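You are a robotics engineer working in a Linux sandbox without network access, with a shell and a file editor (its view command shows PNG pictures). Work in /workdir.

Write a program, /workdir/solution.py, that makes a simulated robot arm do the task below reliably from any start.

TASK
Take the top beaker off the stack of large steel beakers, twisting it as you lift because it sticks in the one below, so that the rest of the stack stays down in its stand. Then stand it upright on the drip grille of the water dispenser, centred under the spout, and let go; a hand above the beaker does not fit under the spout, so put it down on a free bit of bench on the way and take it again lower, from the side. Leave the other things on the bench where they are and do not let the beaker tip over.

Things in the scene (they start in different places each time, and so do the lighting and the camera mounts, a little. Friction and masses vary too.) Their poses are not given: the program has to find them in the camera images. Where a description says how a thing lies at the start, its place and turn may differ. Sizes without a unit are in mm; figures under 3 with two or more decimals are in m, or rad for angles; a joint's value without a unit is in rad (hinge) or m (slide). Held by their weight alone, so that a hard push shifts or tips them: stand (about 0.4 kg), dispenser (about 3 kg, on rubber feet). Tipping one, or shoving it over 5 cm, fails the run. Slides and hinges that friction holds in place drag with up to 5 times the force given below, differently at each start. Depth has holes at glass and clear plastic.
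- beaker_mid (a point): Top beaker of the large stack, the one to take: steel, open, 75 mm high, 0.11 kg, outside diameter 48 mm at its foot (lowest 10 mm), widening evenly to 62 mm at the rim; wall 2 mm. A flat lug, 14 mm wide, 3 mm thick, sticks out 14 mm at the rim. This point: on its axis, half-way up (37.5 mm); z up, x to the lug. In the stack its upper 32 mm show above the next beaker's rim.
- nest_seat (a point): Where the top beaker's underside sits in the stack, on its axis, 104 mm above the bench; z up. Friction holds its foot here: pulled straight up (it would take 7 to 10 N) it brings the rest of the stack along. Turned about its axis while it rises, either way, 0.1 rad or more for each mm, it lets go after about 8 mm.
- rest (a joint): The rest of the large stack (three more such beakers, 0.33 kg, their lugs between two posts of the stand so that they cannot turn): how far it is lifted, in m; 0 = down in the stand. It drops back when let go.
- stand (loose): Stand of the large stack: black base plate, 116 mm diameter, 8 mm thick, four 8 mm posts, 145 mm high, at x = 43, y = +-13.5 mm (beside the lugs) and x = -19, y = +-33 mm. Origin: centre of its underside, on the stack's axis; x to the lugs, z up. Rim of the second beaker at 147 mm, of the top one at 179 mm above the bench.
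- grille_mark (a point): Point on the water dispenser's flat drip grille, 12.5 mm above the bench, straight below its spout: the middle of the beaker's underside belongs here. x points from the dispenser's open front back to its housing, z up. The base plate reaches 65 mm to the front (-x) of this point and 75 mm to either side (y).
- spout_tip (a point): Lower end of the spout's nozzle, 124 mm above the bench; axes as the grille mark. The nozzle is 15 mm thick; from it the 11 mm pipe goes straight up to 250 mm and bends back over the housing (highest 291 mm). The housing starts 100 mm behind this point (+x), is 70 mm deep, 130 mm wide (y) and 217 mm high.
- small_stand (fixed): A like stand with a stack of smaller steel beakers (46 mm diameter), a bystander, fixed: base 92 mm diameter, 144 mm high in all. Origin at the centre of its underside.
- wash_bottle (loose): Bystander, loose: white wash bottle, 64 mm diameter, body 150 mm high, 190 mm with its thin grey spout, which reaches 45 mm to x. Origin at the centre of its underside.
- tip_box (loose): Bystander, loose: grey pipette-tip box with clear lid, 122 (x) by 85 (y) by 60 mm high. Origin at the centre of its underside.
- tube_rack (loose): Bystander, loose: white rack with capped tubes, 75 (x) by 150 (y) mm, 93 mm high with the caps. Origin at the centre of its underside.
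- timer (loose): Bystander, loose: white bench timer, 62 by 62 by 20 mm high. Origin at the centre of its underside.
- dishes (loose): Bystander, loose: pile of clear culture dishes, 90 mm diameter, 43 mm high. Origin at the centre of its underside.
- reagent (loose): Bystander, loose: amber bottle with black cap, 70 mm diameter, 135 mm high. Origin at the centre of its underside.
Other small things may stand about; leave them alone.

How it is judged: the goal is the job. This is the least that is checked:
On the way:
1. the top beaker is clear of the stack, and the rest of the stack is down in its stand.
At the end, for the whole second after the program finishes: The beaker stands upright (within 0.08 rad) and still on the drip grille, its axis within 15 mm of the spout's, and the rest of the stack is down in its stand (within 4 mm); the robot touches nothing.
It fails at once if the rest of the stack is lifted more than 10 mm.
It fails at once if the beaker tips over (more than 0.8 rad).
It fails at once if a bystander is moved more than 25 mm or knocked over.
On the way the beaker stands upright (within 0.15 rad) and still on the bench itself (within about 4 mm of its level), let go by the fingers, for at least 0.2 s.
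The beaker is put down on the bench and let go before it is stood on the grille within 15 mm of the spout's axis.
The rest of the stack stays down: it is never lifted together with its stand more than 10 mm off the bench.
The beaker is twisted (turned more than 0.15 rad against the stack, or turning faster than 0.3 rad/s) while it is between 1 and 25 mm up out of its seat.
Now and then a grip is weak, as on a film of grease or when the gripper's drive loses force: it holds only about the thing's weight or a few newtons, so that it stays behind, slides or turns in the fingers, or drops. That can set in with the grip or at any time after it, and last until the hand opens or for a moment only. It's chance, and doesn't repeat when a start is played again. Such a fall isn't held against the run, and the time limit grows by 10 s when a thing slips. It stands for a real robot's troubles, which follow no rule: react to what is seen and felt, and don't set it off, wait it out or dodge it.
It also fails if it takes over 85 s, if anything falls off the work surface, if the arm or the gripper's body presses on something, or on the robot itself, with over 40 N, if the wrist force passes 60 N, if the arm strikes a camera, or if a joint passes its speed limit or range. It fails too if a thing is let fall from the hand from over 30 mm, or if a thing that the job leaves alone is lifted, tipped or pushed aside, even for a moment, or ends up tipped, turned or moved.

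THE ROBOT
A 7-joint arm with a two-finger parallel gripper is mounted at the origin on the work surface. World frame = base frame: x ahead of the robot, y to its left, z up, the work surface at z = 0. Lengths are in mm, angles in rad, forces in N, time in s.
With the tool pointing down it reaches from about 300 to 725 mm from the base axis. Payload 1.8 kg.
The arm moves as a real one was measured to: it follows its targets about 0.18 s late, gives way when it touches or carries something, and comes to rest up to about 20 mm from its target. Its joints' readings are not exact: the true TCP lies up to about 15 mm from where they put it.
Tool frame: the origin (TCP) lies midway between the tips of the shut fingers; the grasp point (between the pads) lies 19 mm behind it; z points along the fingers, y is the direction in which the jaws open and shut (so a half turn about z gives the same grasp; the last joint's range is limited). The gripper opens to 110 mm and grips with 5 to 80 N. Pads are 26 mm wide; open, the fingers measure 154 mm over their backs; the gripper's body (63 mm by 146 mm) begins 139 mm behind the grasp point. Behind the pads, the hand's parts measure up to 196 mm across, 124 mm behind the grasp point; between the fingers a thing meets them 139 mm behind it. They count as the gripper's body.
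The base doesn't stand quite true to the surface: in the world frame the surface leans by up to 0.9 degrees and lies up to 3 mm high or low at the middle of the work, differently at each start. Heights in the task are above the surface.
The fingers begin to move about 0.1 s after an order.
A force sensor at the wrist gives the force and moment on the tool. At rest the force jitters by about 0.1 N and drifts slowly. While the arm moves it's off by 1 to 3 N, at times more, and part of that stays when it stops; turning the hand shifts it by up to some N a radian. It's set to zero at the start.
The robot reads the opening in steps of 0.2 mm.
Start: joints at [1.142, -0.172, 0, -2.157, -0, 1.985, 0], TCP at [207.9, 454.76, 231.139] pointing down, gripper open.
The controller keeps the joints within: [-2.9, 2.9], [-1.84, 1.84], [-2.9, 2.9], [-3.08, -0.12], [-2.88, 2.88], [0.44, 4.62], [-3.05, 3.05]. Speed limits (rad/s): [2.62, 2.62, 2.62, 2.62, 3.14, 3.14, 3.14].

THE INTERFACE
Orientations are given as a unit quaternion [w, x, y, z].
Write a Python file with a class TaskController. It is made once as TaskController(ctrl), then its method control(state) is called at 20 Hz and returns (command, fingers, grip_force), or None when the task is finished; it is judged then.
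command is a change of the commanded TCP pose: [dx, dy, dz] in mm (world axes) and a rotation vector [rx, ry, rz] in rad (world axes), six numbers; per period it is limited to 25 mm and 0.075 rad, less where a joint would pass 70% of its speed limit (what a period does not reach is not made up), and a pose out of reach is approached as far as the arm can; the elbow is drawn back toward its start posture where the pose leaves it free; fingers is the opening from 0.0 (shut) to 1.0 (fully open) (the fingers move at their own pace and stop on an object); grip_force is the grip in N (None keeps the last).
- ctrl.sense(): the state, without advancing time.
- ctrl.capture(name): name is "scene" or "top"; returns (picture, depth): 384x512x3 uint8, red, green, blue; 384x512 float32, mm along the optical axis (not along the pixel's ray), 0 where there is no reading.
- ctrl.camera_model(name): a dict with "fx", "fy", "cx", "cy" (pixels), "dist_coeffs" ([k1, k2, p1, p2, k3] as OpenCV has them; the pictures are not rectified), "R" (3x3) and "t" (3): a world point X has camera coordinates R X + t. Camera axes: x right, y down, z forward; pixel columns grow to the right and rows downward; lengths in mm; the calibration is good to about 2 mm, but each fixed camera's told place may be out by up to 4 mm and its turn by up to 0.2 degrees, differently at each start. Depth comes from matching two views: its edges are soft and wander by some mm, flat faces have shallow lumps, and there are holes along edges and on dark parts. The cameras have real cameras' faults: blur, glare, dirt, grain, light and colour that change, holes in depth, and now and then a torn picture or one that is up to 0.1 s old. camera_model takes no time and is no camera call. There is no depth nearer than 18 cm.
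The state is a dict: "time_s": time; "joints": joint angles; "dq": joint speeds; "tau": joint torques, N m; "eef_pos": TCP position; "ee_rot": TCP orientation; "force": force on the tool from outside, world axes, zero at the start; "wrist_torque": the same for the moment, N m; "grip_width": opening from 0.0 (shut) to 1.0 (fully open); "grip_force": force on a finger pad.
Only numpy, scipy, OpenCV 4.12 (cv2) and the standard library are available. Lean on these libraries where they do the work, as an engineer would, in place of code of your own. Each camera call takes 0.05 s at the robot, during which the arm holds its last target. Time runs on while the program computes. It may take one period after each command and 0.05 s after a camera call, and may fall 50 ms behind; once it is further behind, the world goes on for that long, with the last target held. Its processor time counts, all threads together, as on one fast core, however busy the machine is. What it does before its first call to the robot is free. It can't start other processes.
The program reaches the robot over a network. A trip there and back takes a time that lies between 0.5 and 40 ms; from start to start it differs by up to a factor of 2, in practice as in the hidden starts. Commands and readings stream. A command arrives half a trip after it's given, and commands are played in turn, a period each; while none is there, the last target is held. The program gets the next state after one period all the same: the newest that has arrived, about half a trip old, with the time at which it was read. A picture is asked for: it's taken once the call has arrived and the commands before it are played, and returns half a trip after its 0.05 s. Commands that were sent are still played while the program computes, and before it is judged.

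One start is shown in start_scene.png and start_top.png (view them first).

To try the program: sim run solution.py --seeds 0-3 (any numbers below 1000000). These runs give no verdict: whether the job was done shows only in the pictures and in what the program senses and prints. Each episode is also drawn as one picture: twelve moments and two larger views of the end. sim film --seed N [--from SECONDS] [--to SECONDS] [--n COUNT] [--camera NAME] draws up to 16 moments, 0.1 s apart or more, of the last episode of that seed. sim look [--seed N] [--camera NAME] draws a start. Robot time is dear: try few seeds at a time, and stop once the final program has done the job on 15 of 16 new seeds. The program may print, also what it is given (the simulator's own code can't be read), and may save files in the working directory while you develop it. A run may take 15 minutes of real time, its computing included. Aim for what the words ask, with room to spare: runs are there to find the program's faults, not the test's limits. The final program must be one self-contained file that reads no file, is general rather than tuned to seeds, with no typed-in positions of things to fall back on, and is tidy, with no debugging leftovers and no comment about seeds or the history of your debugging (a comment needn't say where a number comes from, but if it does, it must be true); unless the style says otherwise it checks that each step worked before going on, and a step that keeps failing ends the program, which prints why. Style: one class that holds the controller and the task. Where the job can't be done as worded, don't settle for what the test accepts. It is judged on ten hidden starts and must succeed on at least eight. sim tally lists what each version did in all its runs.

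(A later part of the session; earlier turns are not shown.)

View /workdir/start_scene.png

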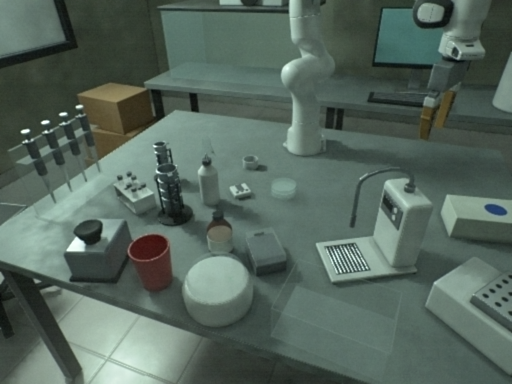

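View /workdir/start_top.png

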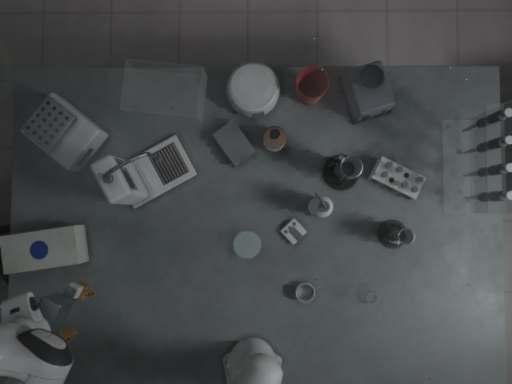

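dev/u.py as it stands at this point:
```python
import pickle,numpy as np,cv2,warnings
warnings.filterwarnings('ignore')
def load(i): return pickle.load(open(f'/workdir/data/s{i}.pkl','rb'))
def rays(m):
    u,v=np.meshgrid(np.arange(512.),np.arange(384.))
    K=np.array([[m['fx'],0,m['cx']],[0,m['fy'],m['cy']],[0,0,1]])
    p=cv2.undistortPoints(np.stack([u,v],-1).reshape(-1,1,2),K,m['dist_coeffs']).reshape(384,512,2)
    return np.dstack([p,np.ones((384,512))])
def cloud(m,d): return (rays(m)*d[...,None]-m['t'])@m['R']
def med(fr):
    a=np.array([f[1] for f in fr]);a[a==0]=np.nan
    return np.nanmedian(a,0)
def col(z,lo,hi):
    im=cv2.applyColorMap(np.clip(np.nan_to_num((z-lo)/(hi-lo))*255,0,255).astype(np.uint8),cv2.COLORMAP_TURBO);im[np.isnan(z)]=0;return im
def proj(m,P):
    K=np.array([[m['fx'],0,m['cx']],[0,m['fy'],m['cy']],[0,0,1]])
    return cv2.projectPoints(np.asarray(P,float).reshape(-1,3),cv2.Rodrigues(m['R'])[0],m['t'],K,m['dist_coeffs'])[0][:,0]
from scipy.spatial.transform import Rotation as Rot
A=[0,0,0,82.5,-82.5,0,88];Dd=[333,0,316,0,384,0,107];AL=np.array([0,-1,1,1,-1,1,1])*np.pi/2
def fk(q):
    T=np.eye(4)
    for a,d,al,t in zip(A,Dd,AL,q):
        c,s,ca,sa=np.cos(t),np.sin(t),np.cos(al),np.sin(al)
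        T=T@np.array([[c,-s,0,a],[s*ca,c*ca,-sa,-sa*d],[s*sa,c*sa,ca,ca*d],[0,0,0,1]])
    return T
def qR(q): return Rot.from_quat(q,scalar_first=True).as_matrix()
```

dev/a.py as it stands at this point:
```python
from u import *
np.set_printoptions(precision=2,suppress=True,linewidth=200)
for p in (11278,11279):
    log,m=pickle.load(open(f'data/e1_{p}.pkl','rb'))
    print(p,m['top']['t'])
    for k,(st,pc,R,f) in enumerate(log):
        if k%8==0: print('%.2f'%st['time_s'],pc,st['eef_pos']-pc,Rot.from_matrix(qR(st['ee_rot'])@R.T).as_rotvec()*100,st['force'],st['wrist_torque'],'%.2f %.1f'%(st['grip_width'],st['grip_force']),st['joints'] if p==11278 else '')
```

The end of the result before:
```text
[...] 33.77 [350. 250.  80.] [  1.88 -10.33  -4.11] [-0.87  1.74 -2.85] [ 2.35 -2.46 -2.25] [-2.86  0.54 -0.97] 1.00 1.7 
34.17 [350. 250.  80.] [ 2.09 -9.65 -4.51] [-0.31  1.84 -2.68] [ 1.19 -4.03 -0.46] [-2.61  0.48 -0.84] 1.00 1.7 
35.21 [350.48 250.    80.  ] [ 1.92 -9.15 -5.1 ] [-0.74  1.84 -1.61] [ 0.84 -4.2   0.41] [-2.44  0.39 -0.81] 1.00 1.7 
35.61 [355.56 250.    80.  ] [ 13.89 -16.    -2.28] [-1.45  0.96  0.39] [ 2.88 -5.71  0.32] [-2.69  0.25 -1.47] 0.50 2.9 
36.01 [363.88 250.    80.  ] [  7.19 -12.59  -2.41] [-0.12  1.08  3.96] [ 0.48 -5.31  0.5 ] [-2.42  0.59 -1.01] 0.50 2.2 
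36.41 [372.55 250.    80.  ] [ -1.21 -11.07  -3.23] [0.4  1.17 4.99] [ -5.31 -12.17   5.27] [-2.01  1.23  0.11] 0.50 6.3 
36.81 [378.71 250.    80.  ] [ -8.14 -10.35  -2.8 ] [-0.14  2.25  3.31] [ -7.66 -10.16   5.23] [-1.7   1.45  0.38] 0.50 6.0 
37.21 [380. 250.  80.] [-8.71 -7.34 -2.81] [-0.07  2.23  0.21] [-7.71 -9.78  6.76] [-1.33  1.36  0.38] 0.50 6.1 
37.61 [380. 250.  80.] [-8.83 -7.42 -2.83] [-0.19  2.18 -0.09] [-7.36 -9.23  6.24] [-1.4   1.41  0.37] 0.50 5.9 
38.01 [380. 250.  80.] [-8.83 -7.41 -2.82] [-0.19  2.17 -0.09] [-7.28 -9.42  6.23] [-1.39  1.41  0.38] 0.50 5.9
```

```bash
cd /workdir; cat > dev/a.py <<'E'
from u import *
log,M=pickle.load(open(f'data/e1_11278.pkl','rb'))
rows=[];crop=[]
for k in (2,3,4,5,6,7,8):
    st,sh=pickle.load(open(f'data/e1_11278_{k}.pkl','rb'))
    R=qR(st['ee_rot']);p=st['eef_pos']
    ims=[np.full((600,440,3),255,np.uint8),np.full((600,240,3),255,np.uint8)]
    for im in ims:
        for g in range(-300,300,20):
            cv2.line(im,(im.shape[1]//2+2*g,0),(im.shape[1]//2+2*g,600),(220,220,220) if g else (0,0,0));cv2.line(im,(0,560+2*g),(600,560+2*g),(220,220,220) if g%100 else (0,0,0))
    for n,c in(('scene',(255,0,0)),('top',(0,0,255))):
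        P=(cloud(M[n],med(sh[n])).reshape(-1,3)-p)@R
        P=P[(abs(P[:,0])<60)&(abs(P[:,1])<110)&(P[:,2]<20)&(P[:,2]>-280)]
        for x,y,z in P:
            cv2.circle(ims[0],(int(220+2*y),int(560+2*z)),1,c,-1);cv2.circle(ims[1],(int(120+2*x),int(560+2*z)),1,c,-1)
        if k in(2,3,8) and (n=='scene' or k==8):
            u,v=proj(M[n],p-R[:,2]*100)[0].astype(int);v=max(v,55)
            im=np.mean([f[0] for f in sh[n]],0)[v-55:v+55,u-55:u+55,::-1].astype(np.uint8)
            crop.append(np.vstack([cv2.resize(im,None,fx=4,fy=4,interpolation=cv2.INTER_CUBIC),cv2.resize(col(med(sh[n])[v-55:v+55,u-55:u+55]-(M[n]['R']@p+M[n]['t'])[2],-250,150),None,fx=4,fy=4,interpolation=0)]))
    if k!=5: rows.append(np.hstack(ims))
cv2.imwrite('pics/a.png',np.vstack([np.hstack(rows[:3]),np.hstack(rows[3:])]))
cv2.imwrite('pics/b.png',np.hstack(crop))
E
python3 dev/a.py
```

View /workdir/pics/a.png

View /workdir/pics/b.png

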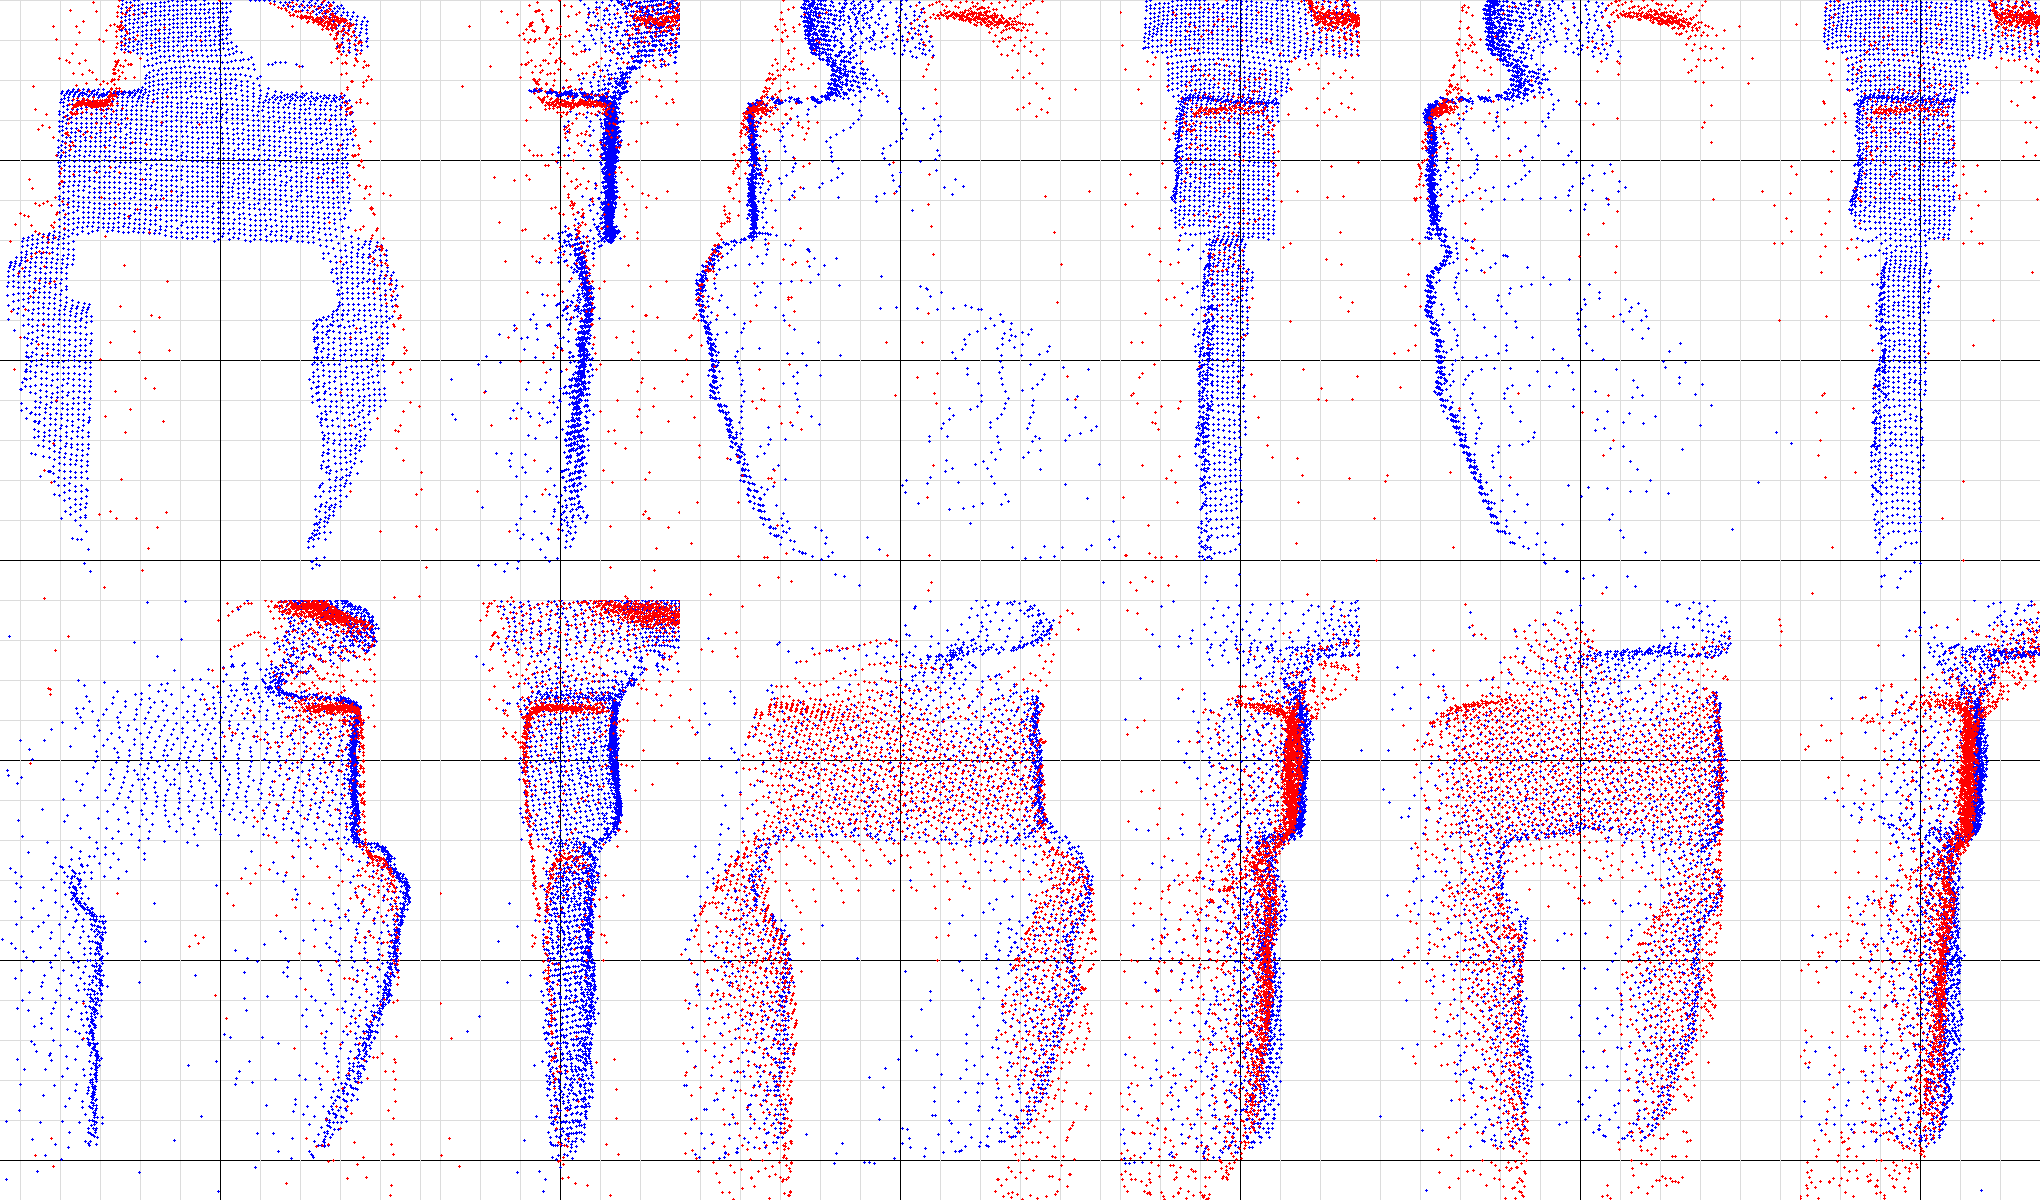

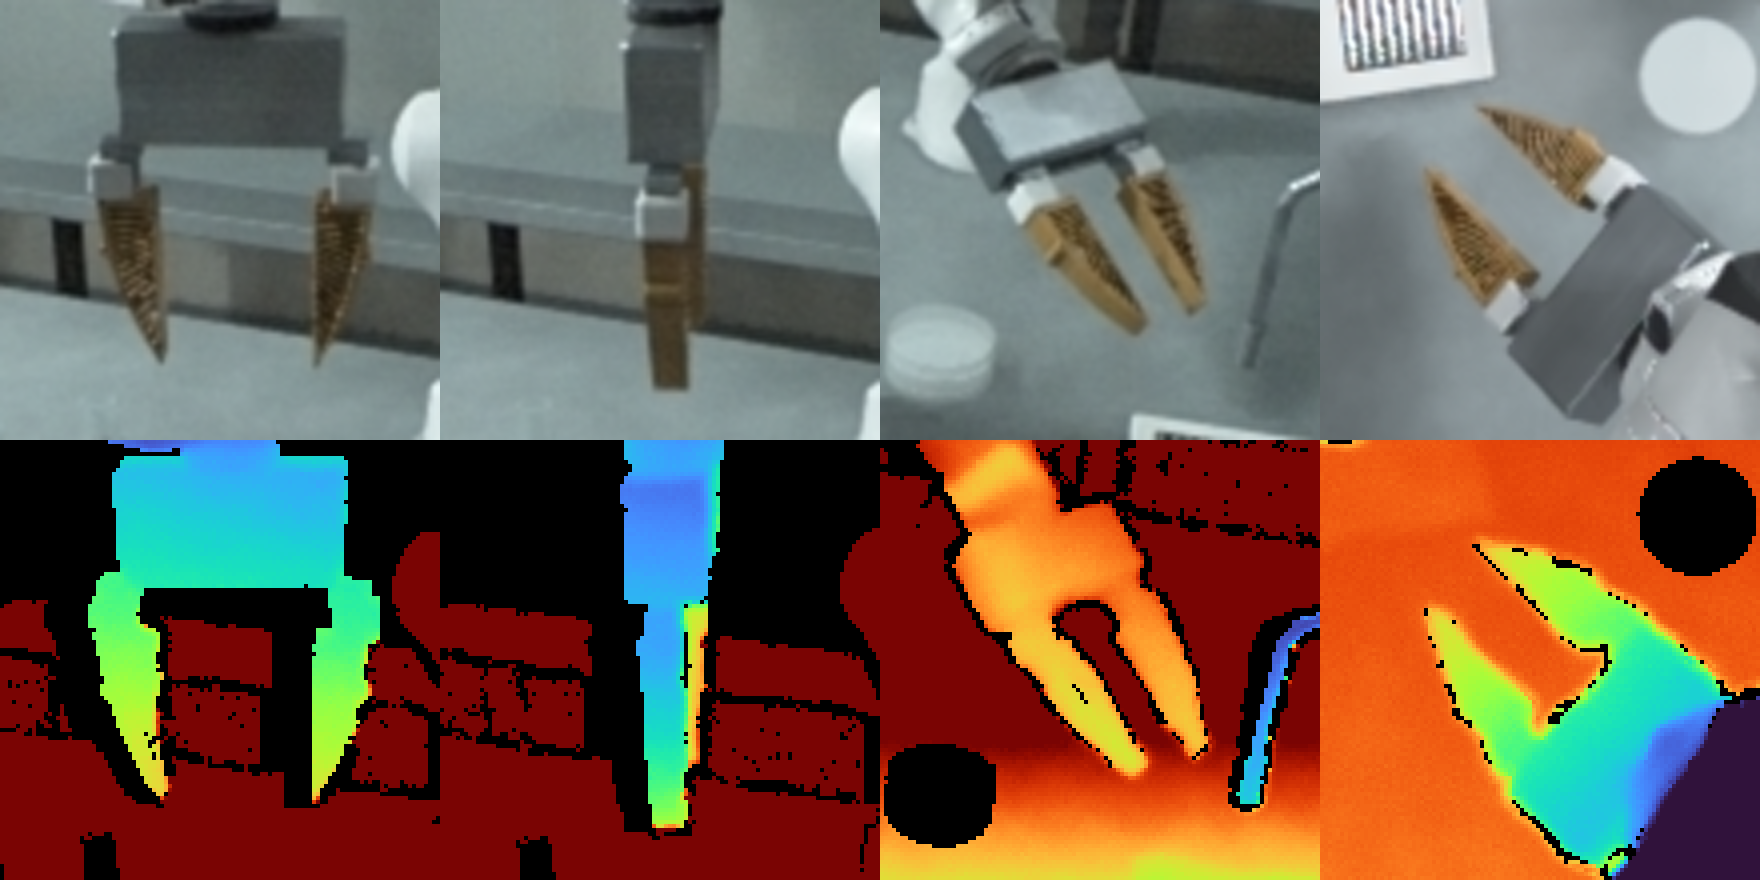

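```bash
cd /workdir; cat > dev/a.py <<'E'
from u import *
np.set_printoptions(precision=0,suppress=True,linewidth=220)
d=load(0);D=med(d['top'])
print(D[212:216,52:68]);print(D[212:216,150:170]); print(D[186:200,75]);print(D[235:250,75]);print(D[199,230:272]);print(d['top'][0][1][199,230:272]);print(d['top'][1][1][199,230:272])
print(D[100,325:392])
st,sh=pickle.load(open(f'data/e1_11278_2.pkl','rb'));D=med(sh['scene'])
for v in(50,60,80,90,100): print(D[v,190:270])
D=med(d['scene']);print(D[175,238:280]);print(D[150:225,258])
for i in range(12):
  d=load(i);o=[]
  for n in('top','scene'):
    P=cloud(d[n+'_m'],med(d[n])).reshape(-1,3);P=P[(P[:,0]>150)&(P[:,0]<750)&(abs(P[:,1])<500)&(abs(P[:,2])<20)]
    A_=np.c_[P[:,0]-450,P[:,1],np.ones(len(P))];k=np.ones(len(P),bool)
    for _ in range(6): c=np.linalg.lstsq(A_[k],P[k,2],rcond=None)[0];r=P[:,2]-A_@c;k=abs(r)<2*r[k].std()+1
    o.append('%s %.2f %.2f deg  %.1f sd %.1f'%(n,c[0]*57,c[1]*57,c[2],r[k].std()))
  print(o)
E
python3 dev/a.py
cat > dev/ikfit.py <<'E'
from u import *
np.set_printoptions(precision=2,suppress=True,linewidth=220)
log,M=pickle.load(open(f'data/e1_11278.pkl','rb'))
q0=np.array([1.142,-0.172,0,-2.157,0,1.985,0])
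def fkj(q):
    T=np.eye(4);Z=[];O=[]
    for a,d,al,t in zip(A,Dd,AL,q):
        c,s,ca,sa=np.cos(t),np.sin(t),np.cos(al),np.sin(al)
        T=T@np.array([[c,-s,0,a],[s*ca,c*ca,-sa,-sa*d],[s*sa,c*sa,ca,ca*d],[0,0,0,1]]);Z.append(T[:3,2]);O.append(T[:3,3])
    p=T[:3,3]+241.3*T[:3,2];Z=np.array(Z);O=np.array(O)
    return p,T[:3,:3],np.vstack([np.cross(Z,p-O).T/1000,Z.T])
def sim(W,k):
    q=q0.copy();Q=[]
    for st,pc,Rc,f in log:
        for it in range(2):
            p,R,J=fkj(q);e=np.r_[(pc-p)/1000,Rot.from_matrix(Rc@R.T).as_rotvec()]
            Ji=J.T@np.linalg.inv(J@J.T+1e-4*np.eye(6))
            q=q+Ji@e+(np.eye(7)-Ji@J)@(W*(q0-q))*k*(it==0)
        Q.append(q)
    return np.array(Q)
Qm=np.array([l[0]['joints'] for l in log])
for W in([1]*7,[0,0,1,0,0,0,0],[0,1,1,1,1,1,0]):
  for k in(.02,.04,.06,.1):
    Q=sim(np.array(W),k);print(W,k,abs(Q[:-5]-Qm[5:])[:520].mean(0),abs(Q[:-5]-Qm[5:])[520:].mean(0),Q[-1])
E
python3 dev/ikfit.py
```

```text
[[1356. 1357. 1357. 1355. 1345. 1315. 1276. 1209. 1163. 1145. 1138. 1135. 1133. 1133. 1132. 1129.]
 [1359. 1355. 1357. 1353. 1346. 1319.   nan 1217. 1160. 1145. 1137. 1130. 1126. 1122. 1121. 1116.]
 [1356. 1359. 1356. 1354. 1350. 1327.   nan   nan 1161. 1143. 1134. 1120. 1115. 1109. 1108. 1101.]
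 [1358. 1357. 1357. 1354. 1349. 1326.   nan   nan 1167. 1139. 1127. 1114. 1104. 1096. 1092. 1088.]]
[[1346. 1342. 1344. 1344. 1344. 1345. 1345. 1348. 1346. 1347. 1348. 1354. 1357. 1356. 1357. 1355. 1354. 1356. 1358. 1359.]
 [1343. 1345. 1345. 1346. 1344. 1343. 1346. 1344. 1347. 1348. 1350. 1349. 1356. 1359. 1355. 1355. 1356. 1357. 1356. 1357.]
 [1344. 1346. 1345. 1343. 1345. 1345. 1348. 1345. 1345. 1351. 1350. 1354. 1354. 1357. 1357. 1357. 1356. 1357. 1355. 1357.]
 [1343. 1345. 1343. 1345. 1344. 1347. 1346. 1346. 1344. 1346. 1351. 1352. 1356. 1357. 1357. 1357. 1358. 1355. 1356. 1357.]]
[1362. 1362. 1359. 1354. 1333. 1274. 1209. 1172. 1160. 1147. 1144. 1142. 1142. 1141.]
[1132. 1133. 1134. 1136. 1147. 1151. 1175. 1222. 1314. 1319. 1342. 1347. 1345. 1346. 1344.]
[1363. 1356. 1344. 1310.   nan 1209. 1194. 1195. 1190. 1192. 1192. 1198. 1209. 1223. 1238. 1246. 1255. 1254. 1255. 1257. 1257. 1253. 1254. 1252. 1253. 1255. 1252. 1253. 1254. 1250. 1240. 1227. 1220.   nan 1291. 1334.
 1349. 1352. 1353. 1355. 1360. 1359.]
[1364. 1356. 1325.    0.    0. 1200. 1188. 1185. 1190. 1195.    0.    0.    0. 1242. 1247. 1252. 1257. 1254. 1252. 1252. 1257. 1254. 1253. 1252. 1256. 1252. 1252. 1257. 1254. 1250. 1245. 1229. 1215.    0.    0. 1322.
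 1347. 1346. 1349. 1350. 1359. 1369.]
[1362. 1358. 1352.    0.    0.    0.    0. 1195. 1187. 1192. 1189. 1199. 1206. 1221. 1237. 1246. 1252. 1257. 1255. 1259. 1252. 1252. 1255. 1252. 1251. 1257. 1255. 1253. 1254. 1250. 1240. 1226. 1218.    0. 1291. 1334.
 1351. 1350. 1353. 1354. 1364. 1359.]
[1387. 1387. 1384. 1387. 1384. 1384. 1384. 1386. 1378. 1382. 1374. 1371. 1364. 1355. 1344. 1328. 1315. 1307. 1296. 1292. 1291. 1288. 1283. 1285. 1282. 1283. 1282. 1279. 1281. 1281. 1281. 1279. 1279. 1283. 1279. 1283.
 1284. 1282. 1285. 1285. 1285. 1286. 1287. 1284. 1286. 1287. 1286. 1282. 1286. 1285. 1284. 1284. 1285. 1285. 1286. 1283. 1289. 1300. 1313. 1344. 1366. 1382. 1386. 1387. 1386. 1390. 1391.]
[ nan  nan  nan  nan  nan  nan  nan  nan  nan  nan  nan  nan  nan  nan  nan  nan  nan  nan  nan  nan  nan  nan  nan  nan  nan  nan 893. 893. 892. 894. 895. 897. 895. 893. 893. 892. 893. 892. 892. 892. 891. 888. 890.
 888. 888. 889. 889. 890. 888. 888. 888. 888. 886. 886. 886. 885. 886. 885. 884. 886. 883. 883. 883. 881. 882. 879. 882. 880. 881. 882. 880. 878. 878. 878. 879. 878. 879. 879. 877. 879.]
[ nan  nan  nan  nan  nan  nan  nan  nan  nan  nan  nan  nan  nan  nan  nan  nan  nan  nan  nan  nan  nan  nan  nan  nan  nan  nan  nan 910. 909. 908. 908. 909. 907. 908. 907. 907. 904. 905. 906. 905. 904. 903. 902.
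 903. 902. 902. 901. 902. 900. 900. 902. 903. 900. 901. 901. 899. 901. 900. 899. 899. 900. 898. 899. 899. 899. 898. 899. 898. 897. 898. 897. 897. 899. 899. 897. 898. 897. 897. 896. 895.]
[2340. 2339. 2327. 2331. 2324. 2326. 2320. 2324. 2312. 2316. 2311.   nan   nan   nan   nan   nan   nan   nan   nan   nan   nan  951.  950.  951.  952.  952.  953.  950.  951.  953.  952.  950.  951.  951.  951.  958.
  973.   nan   nan   nan 2255. 2267. 2264. 2267. 2271. 2262. 2261. 2259. 2264. 2261. 2263. 2266. 2261. 2257. 2250. 2258. 2266. 2266. 2265. 2266. 2275. 2278. 2274. 2283. 2276.   nan   nan   nan   nan   nan   nan   nan
   nan   nan   nan   nan  936.  938.  938.  936.]
[3780. 3796. 3760.   nan 3759. 3736.   nan 3730. 3715.   nan   nan   nan   nan   nan   nan   nan   nan   nan   nan   nan   nan   nan   nan  967.  967.  968.  970.  969.  971.  968.  971.  967.  967.  969.  967.  976.
  978.   nan   nan   nan   nan   nan   nan   nan   nan   nan   nan   nan   nan   nan   nan   nan   nan   nan   nan   nan   nan 2253. 2268. 2223. 2213. 2197. 2196. 2200. 2186.   nan   nan   nan   nan   nan   nan   nan
   nan   nan   nan  953.  955.  952.  952.  954.]
[3711. 3729. 3755. 3772. 3781. 3774.   nan 3802. 3801.   nan   nan   nan 3075. 3032.   nan   nan   nan   nan   nan   nan   nan   nan   nan   nan   nan   nan  983.  985.  992.  992.  992.  991.  990.  988.  992. 1021.
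 1133. 1515. 2290. 2730. 3528. 3636. 3661. 3648. 3636. 3629. 3596. 3617. 3608. 3610. 3583. 3588. 3565. 3589. 3582. 3573. 3613. 3566. 3563. 3536. 3547. 3566.   nan   nan   nan   nan   nan   nan   nan   nan   nan   nan
   nan   nan   nan  967.  971.  973.  971.  972.]
[1313. 1314. 1320. 1318. 1312. 1297.   nan   nan 1035. 1029. 1024. 1020. 1018. 1018. 1014. 1014. 1014. 1015. 1013. 1013. 1013. 1013. 1017. 1019. 1023. 1026. 1035. 1043. 1051. 1049. 1116. 1145. 1098. 1110. 1137. 1269.
 1300. 1309. 1312. 1312. 1315. 1314.]
[1467. 1440. 1415. 1408. 1404. 1398. 1382. 1372. 1350. 1236. 1085. 1059. 1051. 1054. 1054. 1058. 1059. 1057. 1040. 1022. 1007. 1004. 1006. 1008. 1012. 1013. 1015. 1017. 1019. 1019. 1022. 1025. 1028. 1028. 1032. 1032.
 1037. 1038. 1041. 1041. 1041. 1045. 1047. 1048. 1051. 1053. 1054. 1054. 1057. 1061. 1062. 1063. 1067. 1068. 1071. 1077. 1079. 1082. 1085. 1087. 1092. 1097. 1097. 1103. 1100. 1104. 1097. 1093. 1091. 1086. 1082. 1079.
 1079. 1078. 1078.]
['top 0.04 0.57 deg  0.7 sd 2.2', 'scene -0.18 0.60 deg  8.8 sd 1.9']
['top -0.73 0.16 deg  0.2 sd 2.3', 'scene -0.67 0.03 deg  -7.5 sd 1.7']
['top 0.31 0.58 deg  1.1 sd 2.2', 'scene 0.17 0.78 deg  -4.9 sd 1.9']
['top 0.87 0.13 deg  -7.6 sd 2.2', 'scene 0.98 0.12 deg  -1.1 sd 1.8']
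['top -0.57 -0.20 deg  1.5 sd 2.2', 'scene -0.55 -0.16 deg  8.2 sd 1.9']
['top -0.05 0.75 deg  0.1 sd 2.2', 'scene -0.16 0.61 deg  4.0 sd 1.8']
['top -0.64 -0.04 deg  4.5 sd 2.2', 'scene -0.49 0.12 deg  3.7 sd 1.8']
['top 0.52 0.62 deg  1.7 sd 2.2', 'scene 0.25 0.64 deg  4.1 sd 1.8']
['top -0.27 -0.05 deg  3.3 sd 2.2', 'scene -0.20 -0.26 deg  -1.5 sd 1.9']
['top -0.54 -0.28 deg  3.2 sd 2.2', 'scene -0.52 -0.15 deg  -1.9 sd 1.8']
['top -0.58 0.47 deg  2.3 sd 2.3', 'scene -0.40 0.37 deg  0.4 sd 2.1']
['top 0.15 -0.38 deg  -1.0 sd 2.3', 'scene 0.27 -0.30 deg  -2.4 sd 1.8']
[1, 1, 1, 1, 1, 1, 1] 0.02 [0.55 0.06 0.47 0.02 0.15 0.03 0.13] [0.33 0.44 0.67 0.11 1.45 0.55 0.94] [ 1.81 -1.09 -2.11 -3.18 -0.27  3.98 -1.39]
[1, 1, 1, 1, 1, 1, 1] 0.04 [0.54 0.06 0.47 0.02 0.15 0.03 0.12] [0.34 0.43 0.68 0.1  1.49 0.55 0.97] [ 1.83 -1.07 -2.12 -3.18 -0.31  3.99 -1.35]
[1, 1, 1, 1, 1, 1, 1] 0.06 [0.54 0.06 0.47 0.02 0.15 0.03 0.12] [0.34 0.43 0.69 0.1  1.51 0.55 0.99] [ 1.84 -1.06 -2.13 -3.18 -0.31  3.99 -1.34]
[1, 1, 1, 1, 1, 1, 1] 0.1 [0.54 0.06 0.47 0.02 0.15 0.03 0.12] [0.34 0.43 0.7  0.1  1.53 0.55 1.01] [ 1.84 -1.06 -2.13 -3.18 -0.32  3.99 -1.34]
[0, 0, 1, 0, 0, 0, 0] 0.02 [0.09 0.01 0.08 0.02 0.02 0.02 0.02] [0.2  0.12 0.22 0.01 0.06 0.12 0.04] [ 0.65 -0.25 -0.41 -3.04  2.36  2.39 -2.96]
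[0, 0, 1, 0, 0, 0, 0] 0.04 [0.02 0.01 0.01 0.02 0.01 0.02 0.02] [0.42 0.16 0.46 0.02 0.08 0.18 0.06] [ 0.35 -0.24 -0.08 -3.05  2.37  2.33 -2.9 ]
[0, 0, 1, 0, 0, 0, 0] 0.06 [0.03 0.01 0.03 0.02 0.02 0.02 0.02] [0.53 0.16 0.57 0.02 0.09 0.2  0.07] [ 0.28 -0.24 -0.   -3.06  2.37  2.32 -2.89]
[0, 0, 1, 0, 0, 0, 0] 0.1 [0.06 0.01 0.06 0.02 0.02 0.02 0.03] [0.62 0.17 0.67 0.02 0.1  0.22 0.08] [ 0.26 -0.24  0.02 -3.06  2.37  2.32 -2.88]
[0, 1, 1, 1, 1, 1, 0] 0.02 [0.07 0.01 0.06 0.02 0.01 0.02 0.01] [0.02 0.03 0.03 0.01 0.01 0.02 0.02] [ 0.84 -0.28 -0.62 -3.03  2.36  2.42 -3.01]
[0, 1, 1, 1, 1, 1, 0] 0.04 [0.02 0.01 0.01 0.02 0.01 0.02 0.02] [0.2  0.11 0.22 0.02 0.04 0.11 0.04] [ 0.47 -0.24 -0.22 -3.05  2.36  2.35 -2.93]
[0, 1, 1, 1, 1, 1, 0] 0.06 [0.05 0.01 0.04 0.02 0.02 0.02 0.03] [0.36 0.14 0.39 0.02 0.06 0.16 0.05] [ 0.33 -0.24 -0.06 -3.05  2.37  2.33 -2.9 ]
[0, 1, 1, 1, 1, 1, 0] 0.1 [0.07 0.01 0.06 0.02 0.02 0.02 0.03] [0.5  0.16 0.54 0.02 0.07 0.19 0.06] [ 0.29 -0.24 -0.01 -3.06  2.37  2.32 -2.89]
```

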